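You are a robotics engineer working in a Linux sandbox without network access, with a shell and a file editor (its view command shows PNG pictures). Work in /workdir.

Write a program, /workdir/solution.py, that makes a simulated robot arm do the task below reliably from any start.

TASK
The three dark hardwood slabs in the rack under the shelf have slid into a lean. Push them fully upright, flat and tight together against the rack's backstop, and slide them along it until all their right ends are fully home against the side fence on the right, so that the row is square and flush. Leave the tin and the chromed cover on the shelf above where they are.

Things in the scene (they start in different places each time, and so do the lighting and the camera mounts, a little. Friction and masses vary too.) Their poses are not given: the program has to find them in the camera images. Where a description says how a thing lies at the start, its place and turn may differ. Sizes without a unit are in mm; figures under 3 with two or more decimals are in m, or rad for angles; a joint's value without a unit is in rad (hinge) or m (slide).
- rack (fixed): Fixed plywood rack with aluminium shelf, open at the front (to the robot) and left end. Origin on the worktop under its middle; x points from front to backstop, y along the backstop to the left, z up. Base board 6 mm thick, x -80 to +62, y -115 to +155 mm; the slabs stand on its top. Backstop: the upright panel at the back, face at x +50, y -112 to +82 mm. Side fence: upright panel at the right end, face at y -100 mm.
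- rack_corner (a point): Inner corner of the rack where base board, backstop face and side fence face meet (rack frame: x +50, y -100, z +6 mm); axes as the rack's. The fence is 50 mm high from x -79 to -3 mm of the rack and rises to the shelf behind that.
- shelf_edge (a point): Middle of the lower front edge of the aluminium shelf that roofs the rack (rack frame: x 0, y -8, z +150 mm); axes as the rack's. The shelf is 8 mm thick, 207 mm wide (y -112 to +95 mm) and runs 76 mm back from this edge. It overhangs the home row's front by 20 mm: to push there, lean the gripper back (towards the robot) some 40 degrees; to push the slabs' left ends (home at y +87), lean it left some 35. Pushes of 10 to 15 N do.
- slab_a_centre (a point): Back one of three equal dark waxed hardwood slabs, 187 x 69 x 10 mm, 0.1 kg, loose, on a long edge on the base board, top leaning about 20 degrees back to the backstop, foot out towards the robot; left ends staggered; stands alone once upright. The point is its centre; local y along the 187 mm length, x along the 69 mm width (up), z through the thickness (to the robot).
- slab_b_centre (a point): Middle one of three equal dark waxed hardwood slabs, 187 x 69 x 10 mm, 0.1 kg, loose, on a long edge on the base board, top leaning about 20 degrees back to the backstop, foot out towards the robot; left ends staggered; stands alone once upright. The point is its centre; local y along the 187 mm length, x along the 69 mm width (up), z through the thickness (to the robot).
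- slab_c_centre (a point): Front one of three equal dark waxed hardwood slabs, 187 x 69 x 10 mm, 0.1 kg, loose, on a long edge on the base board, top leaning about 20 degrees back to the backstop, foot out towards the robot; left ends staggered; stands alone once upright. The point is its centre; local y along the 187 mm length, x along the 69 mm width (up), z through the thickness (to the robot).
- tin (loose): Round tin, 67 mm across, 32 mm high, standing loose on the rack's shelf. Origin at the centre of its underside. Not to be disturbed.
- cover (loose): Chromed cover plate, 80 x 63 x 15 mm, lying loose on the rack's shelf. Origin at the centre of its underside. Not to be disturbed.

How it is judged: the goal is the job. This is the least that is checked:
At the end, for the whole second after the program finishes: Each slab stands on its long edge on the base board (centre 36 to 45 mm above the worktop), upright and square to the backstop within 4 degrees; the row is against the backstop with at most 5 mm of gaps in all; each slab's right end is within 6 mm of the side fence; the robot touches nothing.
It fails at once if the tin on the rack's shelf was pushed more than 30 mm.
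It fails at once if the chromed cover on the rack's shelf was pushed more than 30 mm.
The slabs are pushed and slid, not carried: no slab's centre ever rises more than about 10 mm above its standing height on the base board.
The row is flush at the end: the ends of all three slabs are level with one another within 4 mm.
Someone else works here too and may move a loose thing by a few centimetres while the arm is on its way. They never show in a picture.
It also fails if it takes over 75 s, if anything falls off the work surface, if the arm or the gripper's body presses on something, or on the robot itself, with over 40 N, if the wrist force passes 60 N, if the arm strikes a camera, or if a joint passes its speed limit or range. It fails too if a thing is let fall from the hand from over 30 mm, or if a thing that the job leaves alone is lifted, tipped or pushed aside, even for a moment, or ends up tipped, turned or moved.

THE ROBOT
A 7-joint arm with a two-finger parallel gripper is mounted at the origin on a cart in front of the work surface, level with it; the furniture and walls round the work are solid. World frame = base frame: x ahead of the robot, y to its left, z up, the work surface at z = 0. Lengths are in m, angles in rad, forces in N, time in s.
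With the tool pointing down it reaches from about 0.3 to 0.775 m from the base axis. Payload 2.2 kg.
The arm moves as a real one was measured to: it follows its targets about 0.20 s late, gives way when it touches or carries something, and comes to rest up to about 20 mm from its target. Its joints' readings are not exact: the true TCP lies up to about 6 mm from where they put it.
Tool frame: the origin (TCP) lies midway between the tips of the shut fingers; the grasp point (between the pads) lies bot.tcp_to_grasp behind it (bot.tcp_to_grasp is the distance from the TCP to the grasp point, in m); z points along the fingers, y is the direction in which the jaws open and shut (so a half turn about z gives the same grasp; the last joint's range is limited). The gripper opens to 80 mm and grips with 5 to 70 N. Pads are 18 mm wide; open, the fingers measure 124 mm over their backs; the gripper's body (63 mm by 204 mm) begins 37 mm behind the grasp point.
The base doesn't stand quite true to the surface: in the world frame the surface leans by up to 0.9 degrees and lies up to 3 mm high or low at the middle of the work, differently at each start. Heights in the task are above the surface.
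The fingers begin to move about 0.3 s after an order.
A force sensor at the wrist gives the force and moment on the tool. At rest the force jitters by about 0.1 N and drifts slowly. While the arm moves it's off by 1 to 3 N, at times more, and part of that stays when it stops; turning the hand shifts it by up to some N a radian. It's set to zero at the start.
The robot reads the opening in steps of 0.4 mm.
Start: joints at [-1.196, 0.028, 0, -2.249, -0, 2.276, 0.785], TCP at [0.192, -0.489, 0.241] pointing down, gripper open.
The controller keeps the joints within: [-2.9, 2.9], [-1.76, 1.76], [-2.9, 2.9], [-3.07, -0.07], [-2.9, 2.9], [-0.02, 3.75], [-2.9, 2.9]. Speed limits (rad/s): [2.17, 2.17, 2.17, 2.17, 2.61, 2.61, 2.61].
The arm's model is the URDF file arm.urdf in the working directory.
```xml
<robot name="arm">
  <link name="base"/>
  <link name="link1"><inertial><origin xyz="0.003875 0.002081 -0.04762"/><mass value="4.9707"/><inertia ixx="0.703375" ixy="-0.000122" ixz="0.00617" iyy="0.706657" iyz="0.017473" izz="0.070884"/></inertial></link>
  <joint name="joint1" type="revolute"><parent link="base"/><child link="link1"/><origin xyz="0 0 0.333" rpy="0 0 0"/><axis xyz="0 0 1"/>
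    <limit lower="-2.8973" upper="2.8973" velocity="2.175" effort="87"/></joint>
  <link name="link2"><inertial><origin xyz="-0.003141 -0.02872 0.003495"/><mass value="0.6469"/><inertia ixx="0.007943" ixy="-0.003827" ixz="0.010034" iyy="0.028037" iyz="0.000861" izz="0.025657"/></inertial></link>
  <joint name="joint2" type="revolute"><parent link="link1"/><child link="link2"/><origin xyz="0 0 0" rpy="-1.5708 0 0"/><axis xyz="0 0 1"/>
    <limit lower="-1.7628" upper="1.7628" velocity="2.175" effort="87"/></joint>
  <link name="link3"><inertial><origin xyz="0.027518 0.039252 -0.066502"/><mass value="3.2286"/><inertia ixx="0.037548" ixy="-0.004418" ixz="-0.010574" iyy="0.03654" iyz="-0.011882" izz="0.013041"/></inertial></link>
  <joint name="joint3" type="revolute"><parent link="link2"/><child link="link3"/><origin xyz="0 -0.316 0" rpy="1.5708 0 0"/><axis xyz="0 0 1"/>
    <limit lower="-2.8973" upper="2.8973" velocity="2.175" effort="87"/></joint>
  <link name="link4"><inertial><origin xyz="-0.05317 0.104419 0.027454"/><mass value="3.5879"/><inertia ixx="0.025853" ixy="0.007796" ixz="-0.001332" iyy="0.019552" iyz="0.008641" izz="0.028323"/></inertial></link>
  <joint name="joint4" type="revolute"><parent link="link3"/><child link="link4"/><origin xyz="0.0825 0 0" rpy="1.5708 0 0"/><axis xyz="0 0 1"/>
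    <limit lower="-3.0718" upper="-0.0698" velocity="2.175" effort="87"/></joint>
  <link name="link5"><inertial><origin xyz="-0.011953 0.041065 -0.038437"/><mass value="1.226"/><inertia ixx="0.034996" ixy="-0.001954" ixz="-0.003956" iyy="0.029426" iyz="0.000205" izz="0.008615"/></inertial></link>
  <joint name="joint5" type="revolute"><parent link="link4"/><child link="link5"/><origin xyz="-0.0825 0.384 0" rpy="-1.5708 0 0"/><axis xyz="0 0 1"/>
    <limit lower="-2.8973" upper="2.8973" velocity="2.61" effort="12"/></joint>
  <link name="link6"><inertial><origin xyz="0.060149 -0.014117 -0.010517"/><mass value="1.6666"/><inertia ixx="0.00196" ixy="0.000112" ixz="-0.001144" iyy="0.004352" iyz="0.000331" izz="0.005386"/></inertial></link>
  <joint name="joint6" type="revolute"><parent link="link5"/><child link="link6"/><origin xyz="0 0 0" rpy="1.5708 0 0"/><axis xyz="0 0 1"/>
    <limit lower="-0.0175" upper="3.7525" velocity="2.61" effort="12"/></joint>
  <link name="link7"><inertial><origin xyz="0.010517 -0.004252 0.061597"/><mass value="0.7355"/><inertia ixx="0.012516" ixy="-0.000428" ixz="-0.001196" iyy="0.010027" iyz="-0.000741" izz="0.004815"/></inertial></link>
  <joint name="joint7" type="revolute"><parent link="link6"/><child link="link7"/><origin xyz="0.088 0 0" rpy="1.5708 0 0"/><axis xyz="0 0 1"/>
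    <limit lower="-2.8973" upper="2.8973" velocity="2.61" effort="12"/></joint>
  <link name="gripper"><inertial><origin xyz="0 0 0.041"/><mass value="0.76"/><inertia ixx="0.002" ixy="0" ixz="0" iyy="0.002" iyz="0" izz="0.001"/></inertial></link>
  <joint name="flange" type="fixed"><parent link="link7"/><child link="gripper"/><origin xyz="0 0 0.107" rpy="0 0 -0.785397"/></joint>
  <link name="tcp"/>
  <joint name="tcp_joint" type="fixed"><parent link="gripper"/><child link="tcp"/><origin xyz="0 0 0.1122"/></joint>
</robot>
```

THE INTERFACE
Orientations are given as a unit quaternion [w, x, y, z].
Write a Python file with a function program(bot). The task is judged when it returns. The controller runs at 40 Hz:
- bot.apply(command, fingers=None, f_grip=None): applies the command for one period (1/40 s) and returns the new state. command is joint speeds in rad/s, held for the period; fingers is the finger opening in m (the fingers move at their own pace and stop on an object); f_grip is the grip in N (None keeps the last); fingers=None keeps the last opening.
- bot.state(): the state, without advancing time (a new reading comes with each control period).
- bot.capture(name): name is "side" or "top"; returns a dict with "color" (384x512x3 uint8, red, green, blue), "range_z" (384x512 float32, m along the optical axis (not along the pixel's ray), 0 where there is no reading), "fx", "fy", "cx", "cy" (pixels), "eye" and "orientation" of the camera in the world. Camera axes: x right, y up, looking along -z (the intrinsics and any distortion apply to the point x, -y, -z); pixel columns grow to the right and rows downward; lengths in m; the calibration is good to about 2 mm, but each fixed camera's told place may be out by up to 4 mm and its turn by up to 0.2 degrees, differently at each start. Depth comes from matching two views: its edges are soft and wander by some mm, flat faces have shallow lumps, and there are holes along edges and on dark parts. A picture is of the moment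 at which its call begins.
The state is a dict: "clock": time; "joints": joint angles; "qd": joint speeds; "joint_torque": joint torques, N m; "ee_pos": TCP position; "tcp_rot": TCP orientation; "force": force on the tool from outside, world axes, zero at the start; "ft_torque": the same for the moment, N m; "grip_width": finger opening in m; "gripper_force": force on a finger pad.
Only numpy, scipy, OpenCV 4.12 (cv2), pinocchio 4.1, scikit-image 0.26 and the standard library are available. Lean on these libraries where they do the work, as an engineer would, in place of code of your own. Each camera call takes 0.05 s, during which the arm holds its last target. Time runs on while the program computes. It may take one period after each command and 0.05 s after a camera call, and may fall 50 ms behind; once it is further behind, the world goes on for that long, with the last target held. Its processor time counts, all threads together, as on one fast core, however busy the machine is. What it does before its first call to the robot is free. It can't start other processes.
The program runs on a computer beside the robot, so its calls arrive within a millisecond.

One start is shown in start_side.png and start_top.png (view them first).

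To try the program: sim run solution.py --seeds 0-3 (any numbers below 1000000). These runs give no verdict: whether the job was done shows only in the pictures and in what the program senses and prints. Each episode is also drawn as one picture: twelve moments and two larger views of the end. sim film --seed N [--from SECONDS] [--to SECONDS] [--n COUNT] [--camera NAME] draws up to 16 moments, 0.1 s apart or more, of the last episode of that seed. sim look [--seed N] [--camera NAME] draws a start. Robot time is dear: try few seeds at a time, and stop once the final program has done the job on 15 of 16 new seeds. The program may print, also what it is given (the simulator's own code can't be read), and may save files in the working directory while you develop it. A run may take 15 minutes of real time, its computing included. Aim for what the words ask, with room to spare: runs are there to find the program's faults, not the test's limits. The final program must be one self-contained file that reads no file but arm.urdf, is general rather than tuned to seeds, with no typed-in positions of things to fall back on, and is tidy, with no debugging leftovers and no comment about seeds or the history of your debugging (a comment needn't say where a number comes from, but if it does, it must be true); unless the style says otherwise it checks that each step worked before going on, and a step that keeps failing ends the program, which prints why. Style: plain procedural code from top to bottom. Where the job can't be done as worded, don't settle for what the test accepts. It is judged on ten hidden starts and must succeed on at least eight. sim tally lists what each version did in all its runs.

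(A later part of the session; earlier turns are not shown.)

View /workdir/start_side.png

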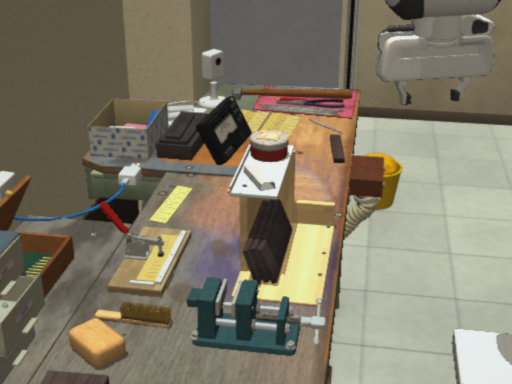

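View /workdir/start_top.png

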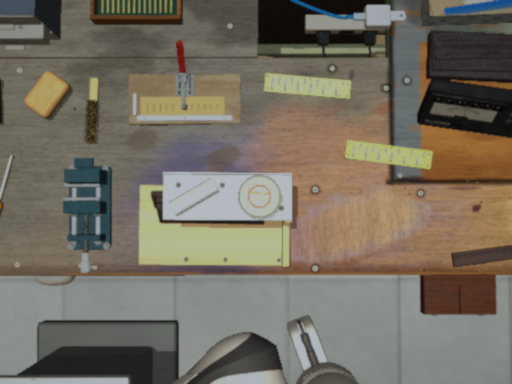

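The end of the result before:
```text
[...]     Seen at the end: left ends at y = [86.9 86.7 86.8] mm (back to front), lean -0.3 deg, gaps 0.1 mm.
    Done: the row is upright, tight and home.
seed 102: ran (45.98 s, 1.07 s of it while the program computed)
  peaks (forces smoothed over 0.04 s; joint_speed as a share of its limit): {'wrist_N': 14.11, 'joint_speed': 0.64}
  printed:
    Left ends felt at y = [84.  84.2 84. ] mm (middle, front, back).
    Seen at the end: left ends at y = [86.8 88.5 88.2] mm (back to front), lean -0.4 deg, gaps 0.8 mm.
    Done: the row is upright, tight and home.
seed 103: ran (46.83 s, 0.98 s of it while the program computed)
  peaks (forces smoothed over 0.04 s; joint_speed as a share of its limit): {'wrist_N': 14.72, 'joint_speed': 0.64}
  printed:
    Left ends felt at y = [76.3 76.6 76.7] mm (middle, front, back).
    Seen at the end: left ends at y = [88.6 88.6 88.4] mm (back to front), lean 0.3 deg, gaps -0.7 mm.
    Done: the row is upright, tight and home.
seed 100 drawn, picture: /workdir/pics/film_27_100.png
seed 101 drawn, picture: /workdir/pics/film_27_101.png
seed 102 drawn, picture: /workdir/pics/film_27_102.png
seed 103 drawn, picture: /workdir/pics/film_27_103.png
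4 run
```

```bash
cd /workdir; sim run solution.py --seeds 104-109 | grep -v drawn; sim run solution.py --seeds 110-115 | grep -v drawn
```

```text
seed 104: ran (46.87 s, 0.87 s of it while the program computed)
  peaks (forces smoothed over 0.04 s; joint_speed as a share of its limit): {'wrist_N': 14.39, 'joint_speed': 0.64}
  printed:
    Left ends felt at y = [85.7 86.1 85.8] mm (middle, front, back).
    Seen at the end: left ends at y = [89.4 88.9 89.9] mm (back to front), lean -0.0 deg, gaps 0.9 mm.
    Done: the row is upright, tight and home.
seed 105: ran (45.56 s, 0.73 s of it while the program computed)
  peaks (forces smoothed over 0.04 s; joint_speed as a share of its limit): {'wrist_N': 14.79, 'joint_speed': 0.63}
  printed:
    Left ends felt at y = [79.5 79.8 79.7] mm (middle, front, back).
    Seen at the end: left ends at y = [87.9 88.5 88.8] mm (back to front), lean -0.2 deg, gaps 0.9 mm.
    Done: the row is upright, tight and home.
seed 106: ran (44.47 s, 0.97 s of it while the program computed)
  peaks (forces smoothed over 0.04 s; joint_speed as a share of its limit): {'wrist_N': 14.71, 'joint_speed': 0.64}
  printed:
    Left ends felt at y = [87.  87.2 87.3] mm (middle, front, back).
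    Seen at the end: left ends at y = [88.8 88.5 88.8] mm (back to front), lean -0.6 deg, gaps 1.1 mm.
    Done: the row is upright, tight and home.
seed 107: ran (45.09 s, 0.77 s of it while the program computed)
  peaks (forces smoothed over 0.04 s; joint_speed as a share of its limit): {'wrist_N': 14.42, 'joint_speed': 0.64}
  printed:
    Left ends felt at y = [85.7 86.1 86. ] mm (middle, front, back).
    Seen at the end: left ends at y = [88.4 88.8 89.2] mm (back to front), lean -0.4 deg, gaps 0.2 mm.
    Done: the row is upright, tight and home.
seed 108: ran (46.18 s, 1.15 s of it while the program computed)
  peaks (forces smoothed over 0.04 s; joint_speed as a share of its limit): {'wrist_N': 14.48, 'joint_speed': 0.64}
  printed:
    Left ends felt at y = [87.2 87.6 87.7] mm (middle, front, back).
    Seen at the end: left ends at y = [88.6 89.7 89.5] mm (back to front), lean -0.7 deg, gaps 0.5 mm.
    Done: the row is upright, tight and home.
seed 109: ran (46.75 s, 1.02 s of it while the program computed)
  peaks (forces smoothed over 0.04 s; joint_speed as a share of its limit): {'wrist_N': 14.2, 'joint_speed': 0.64}
  printed:
    Left ends felt at y = [88.  88.3 88.2] mm (middle, front, back).
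    Seen at the end: left ends at y = [87.6 87.6 87.6] mm (back to front), lean -0.8 deg, gaps 0.5 mm.
    Done: the row is upright, tight and home.
6 run
seed 110: ran (46.92 s, 1.07 s of it while the program computed)
  peaks (forces smoothed over 0.04 s; joint_speed as a share of its limit): {'wrist_N': 14.29, 'joint_speed': 0.64}
  printed:
    Left ends felt at y = [86.6 86.8 86.8] mm (middle, front, back).
    Seen at the end: left ends at y = [84.7 85.7 86.9] mm (back to front), lean -0.1 deg, gaps -0.1 mm.
    Done: the row is upright, tight and home.
seed 111: ran (45.88 s, 1.36 s of it while the program computed)
  peaks (forces smoothed over 0.04 s; joint_speed as a share of its limit): {'wrist_N': 14.81, 'joint_speed': 0.64}
  printed:
    Left ends felt at y = [87.4 87.6 87.5] mm (middle, front, back).
    Seen at the end: left ends at y = [87.5 86.3 86.7] mm (back to front), lean -0.1 deg, gaps -0.5 mm.
    Done: the row is upright, tight and home.
seed 112: ran (47.37 s, 0.99 s of it while the program computed)
  peaks (forces smoothed over 0.04 s; joint_speed as a share of its limit): {'wrist_N': 13.92, 'joint_speed': 0.64}
  printed:
    Left ends felt at y = [82.9 83.3 83.2] mm (middle, front, back).
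    Seen at the end: left ends at y = [86.5 86.7 86.6] mm (back to front), lean -0.6 deg, gaps 0.5 mm.
    Done: the row is upright, tight and home.
seed 113: ran (45.79 s, 1.14 s of it while the program computed)
  peaks (forces smoothed over 0.04 s; joint_speed as a share of its limit): {'wrist_N': 15.26, 'joint_speed': 0.64}
  printed:
    Left ends felt at y = [83.5 83.7 83.6] mm (middle, front, back).
    Seen at the end: left ends at y = [88.6 89.3 89.4] mm (back to front), lean 0.1 deg, gaps 0.3 mm.
    Done: the row is upright, tight and home.
seed 114: ran (46.62 s, 1.27 s of it while the program computed)
  peaks (forces smoothed over 0.04 s; joint_speed as a share of its limit): {'wrist_N': 14.55, 'joint_speed': 0.64}
  printed:
    Left ends felt at y = [85.  85.3 85.2] mm (middle, front, back).
    Seen at the end: left ends at y = [89.1 88.7 88.4] mm (back to front), lean 0.3 deg, gaps -0.5 mm.
    Done: the row is upright, tight and home.
seed 115: ran (44.85 s, 0.88 s of it while the program computed)
  peaks (forces smoothed over 0.04 s; joint_speed as a share of its limit): {'wrist_N': 14.83, 'joint_speed': 0.64}
  printed:
    Left ends felt at y = [84.8 85.2 85.2] mm (middle, front, back).
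    Seen at the end: left ends at y = [89.6 89.6 89.2] mm (back to front), lean 0.2 deg, gaps 0.1 mm.
    Done: the row is upright, tight and home.
6 run
```

```bash
cd /workdir; python - <<'E'
import cv2,glob,numpy as np
A=[];B=[]
for s in range(100,116):
    im=cv2.imread(glob.glob('pics/film_*_%d.png'%s)[0])
    e=im[675:,600:];c=cv2.resize(e[130:370,220:420],None,fx=2.4,fy=2.0,interpolation=cv2.INTER_CUBIC)
    c=(255*(c/255.)**.7).astype(np.uint8);cv2.putText(c,str(s),(5,25),0,.8,(0,0,255),2);A.append(c)
    a=im[:225,:300];z=im[450:675,900:1200];d=np.abs(a.astype(int)-z).max(2)>30
    o=z.copy();o[d]=(0,0,255);B.append(cv2.resize(o[55:200,80:240],None,fx=3,fy=3,interpolation=cv2.INTER_NEAREST))
for n,X in(('a',A),('b',B)):cv2.imwrite(n+'.png',np.vstack([np.hstack(X[i:i+4]) for i in range(0,16,4)]))
E
sim tally; grep -nE "DBG|seed|pickle" solution.py
```

View /workdir/a.png

View /workdir/b.png

```text
version 1, cap.py: 6 runs, on seeds 0-5; peak wrist force 0 N, highest fall 0 mm, largest shift of a thing to be left alone 0 mm
version 2, t1.py: 1 runs, on seeds 2; peak wrist force 14 N, highest fall 0 mm, largest shift of a thing to be left alone 8 mm
version 3, dev.py: 1 runs, on seeds 2; peak wrist force 14 N, highest fall 0 mm, largest shift of a thing to be left alone 0 mm
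version 4, dev.py: 3 runs, on seeds 3-5; peak wrist force 23 N, highest fall 0 mm, largest shift of a thing to be left alone 0 mm
version 5, probe.py: 1 runs, on seeds 5; peak wrist force 14 N, highest fall 0 mm, largest shift of a thing to be left alone 0 mm
version 6, dev.py: 4 runs, on seeds 0-1,4-5; peak wrist force 15 N, highest fall 0 mm, largest shift of a thing to be left alone 0 mm
version 7, dev.py: 4 runs, on seeds 6-9; peak wrist force 14 N, highest fall 0 mm, largest shift of a thing to be left alone 0 mm
version 8, dev.py: 3 runs, on seeds 7,9-10; peak wrist force 15 N, highest fall 0 mm, largest shift of a thing to be left alone 0 mm
version 9, solution.py as it stands: 16 runs, on seeds 100-115; peak wrist force 15 N, highest fall 0 mm, largest shift of a thing to be left alone 0 mm
```

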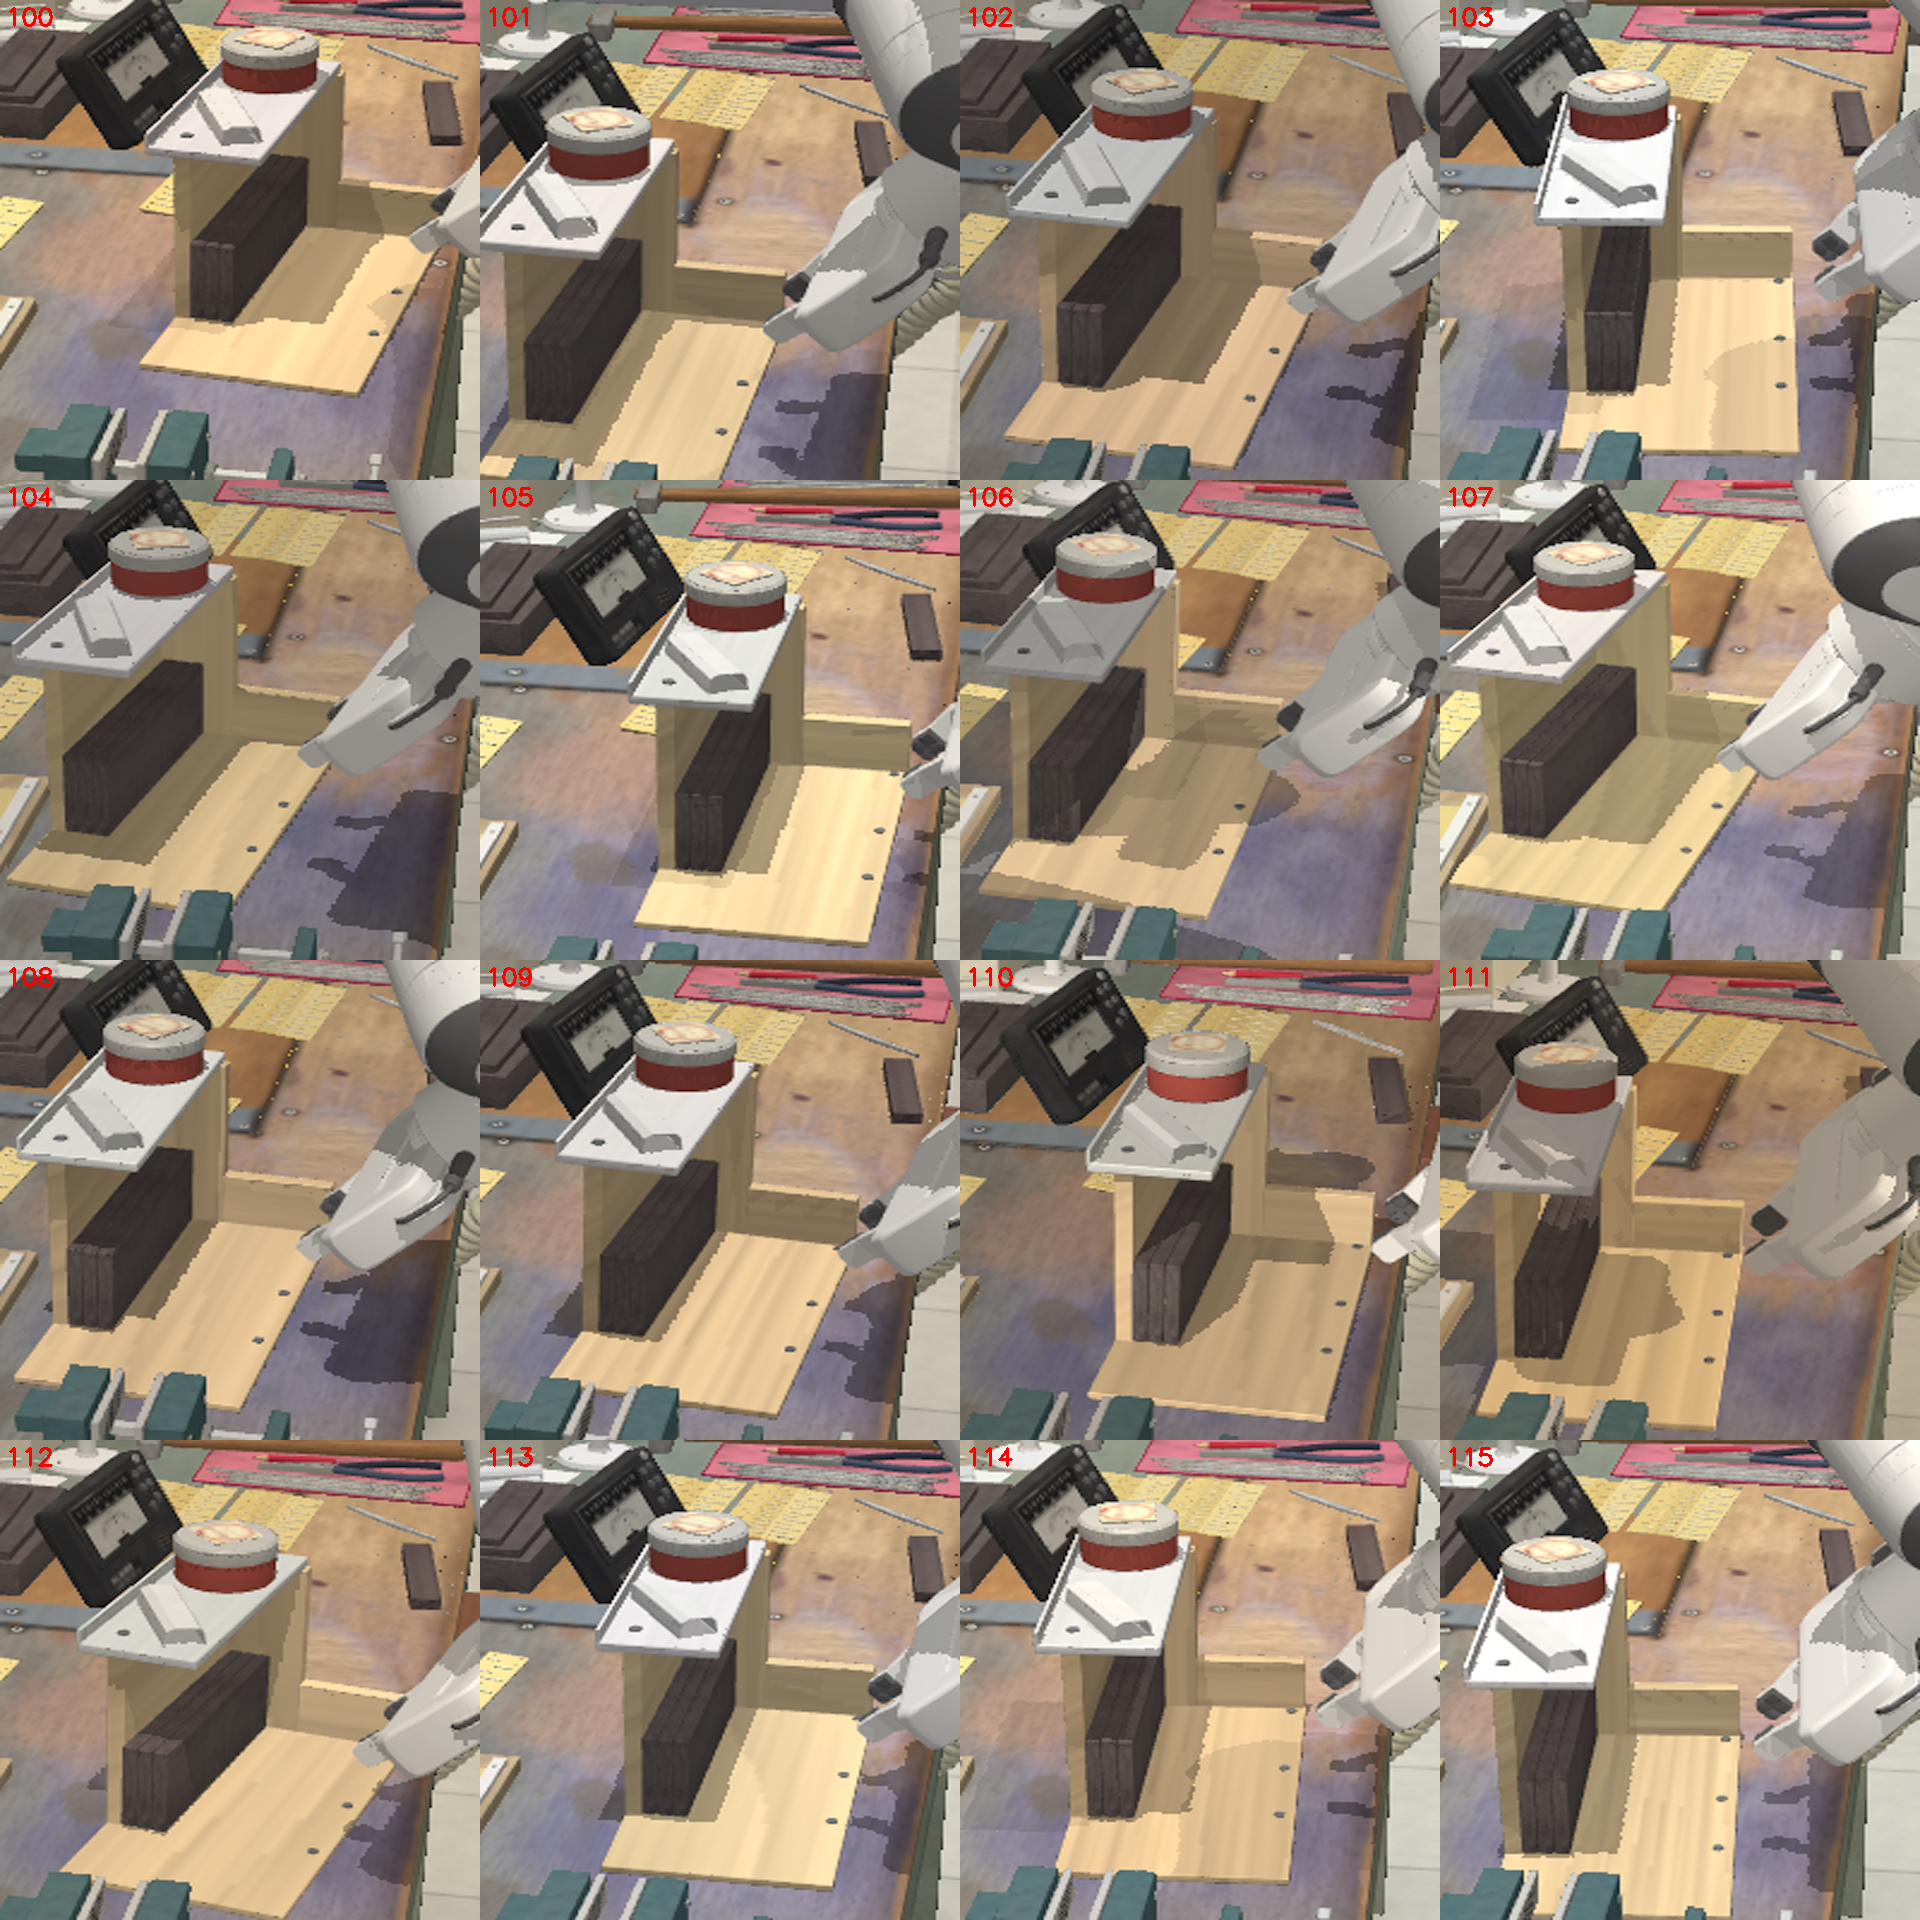

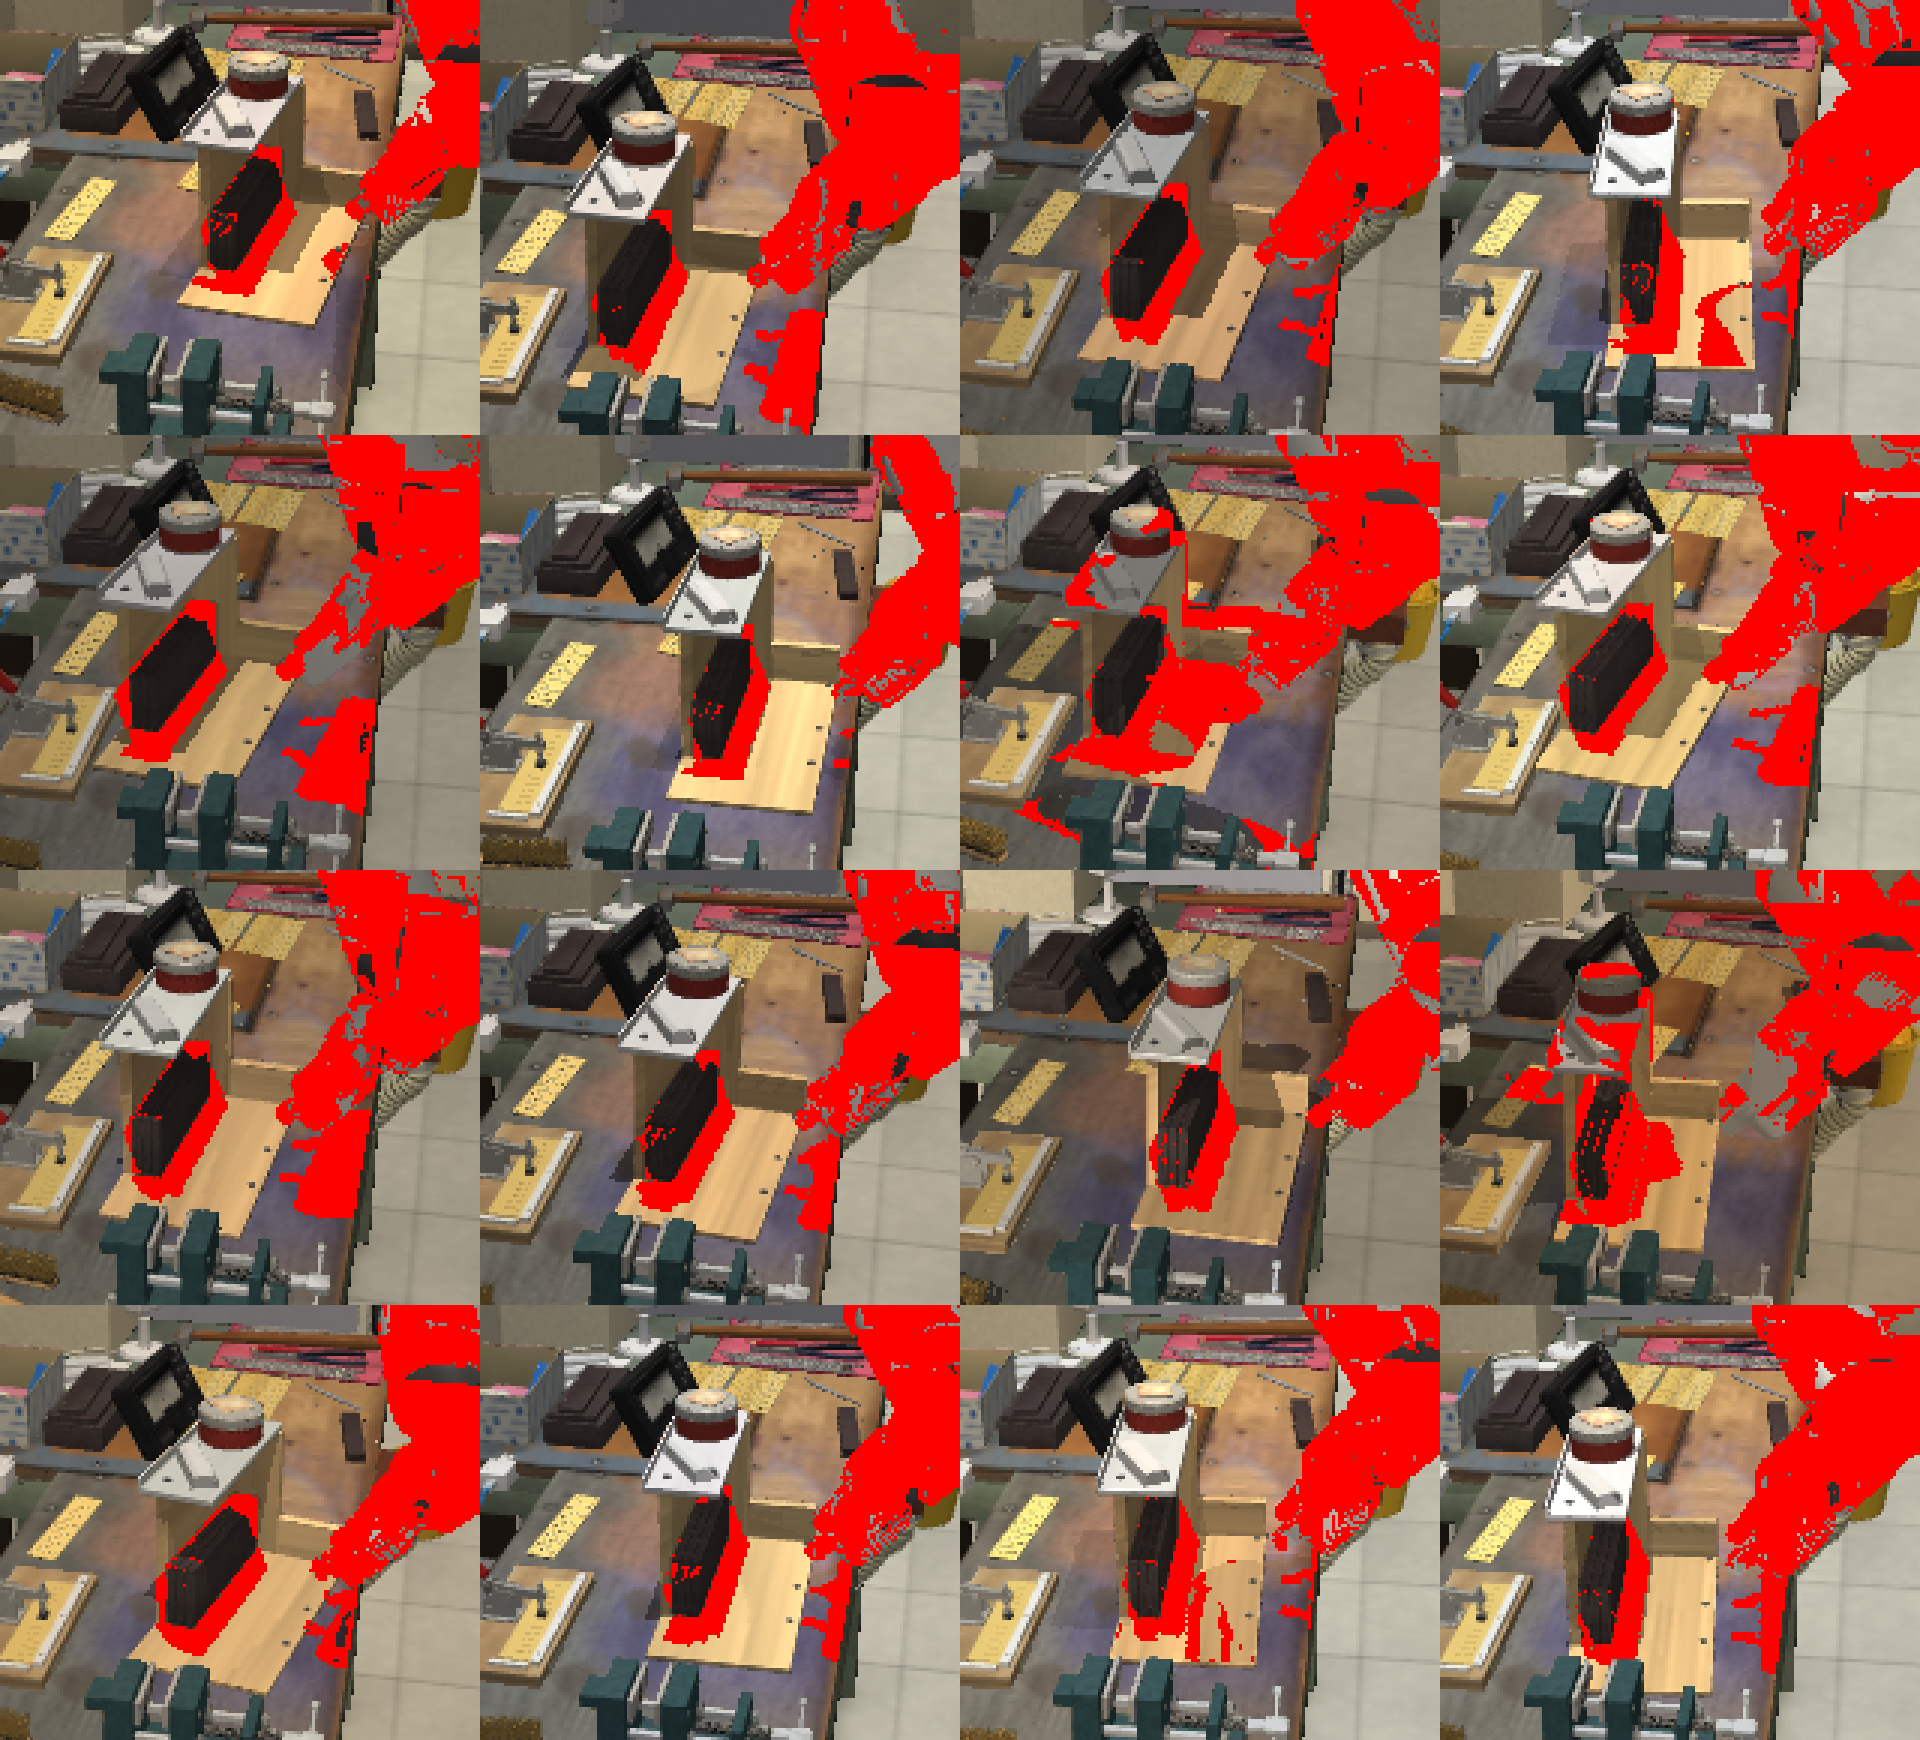

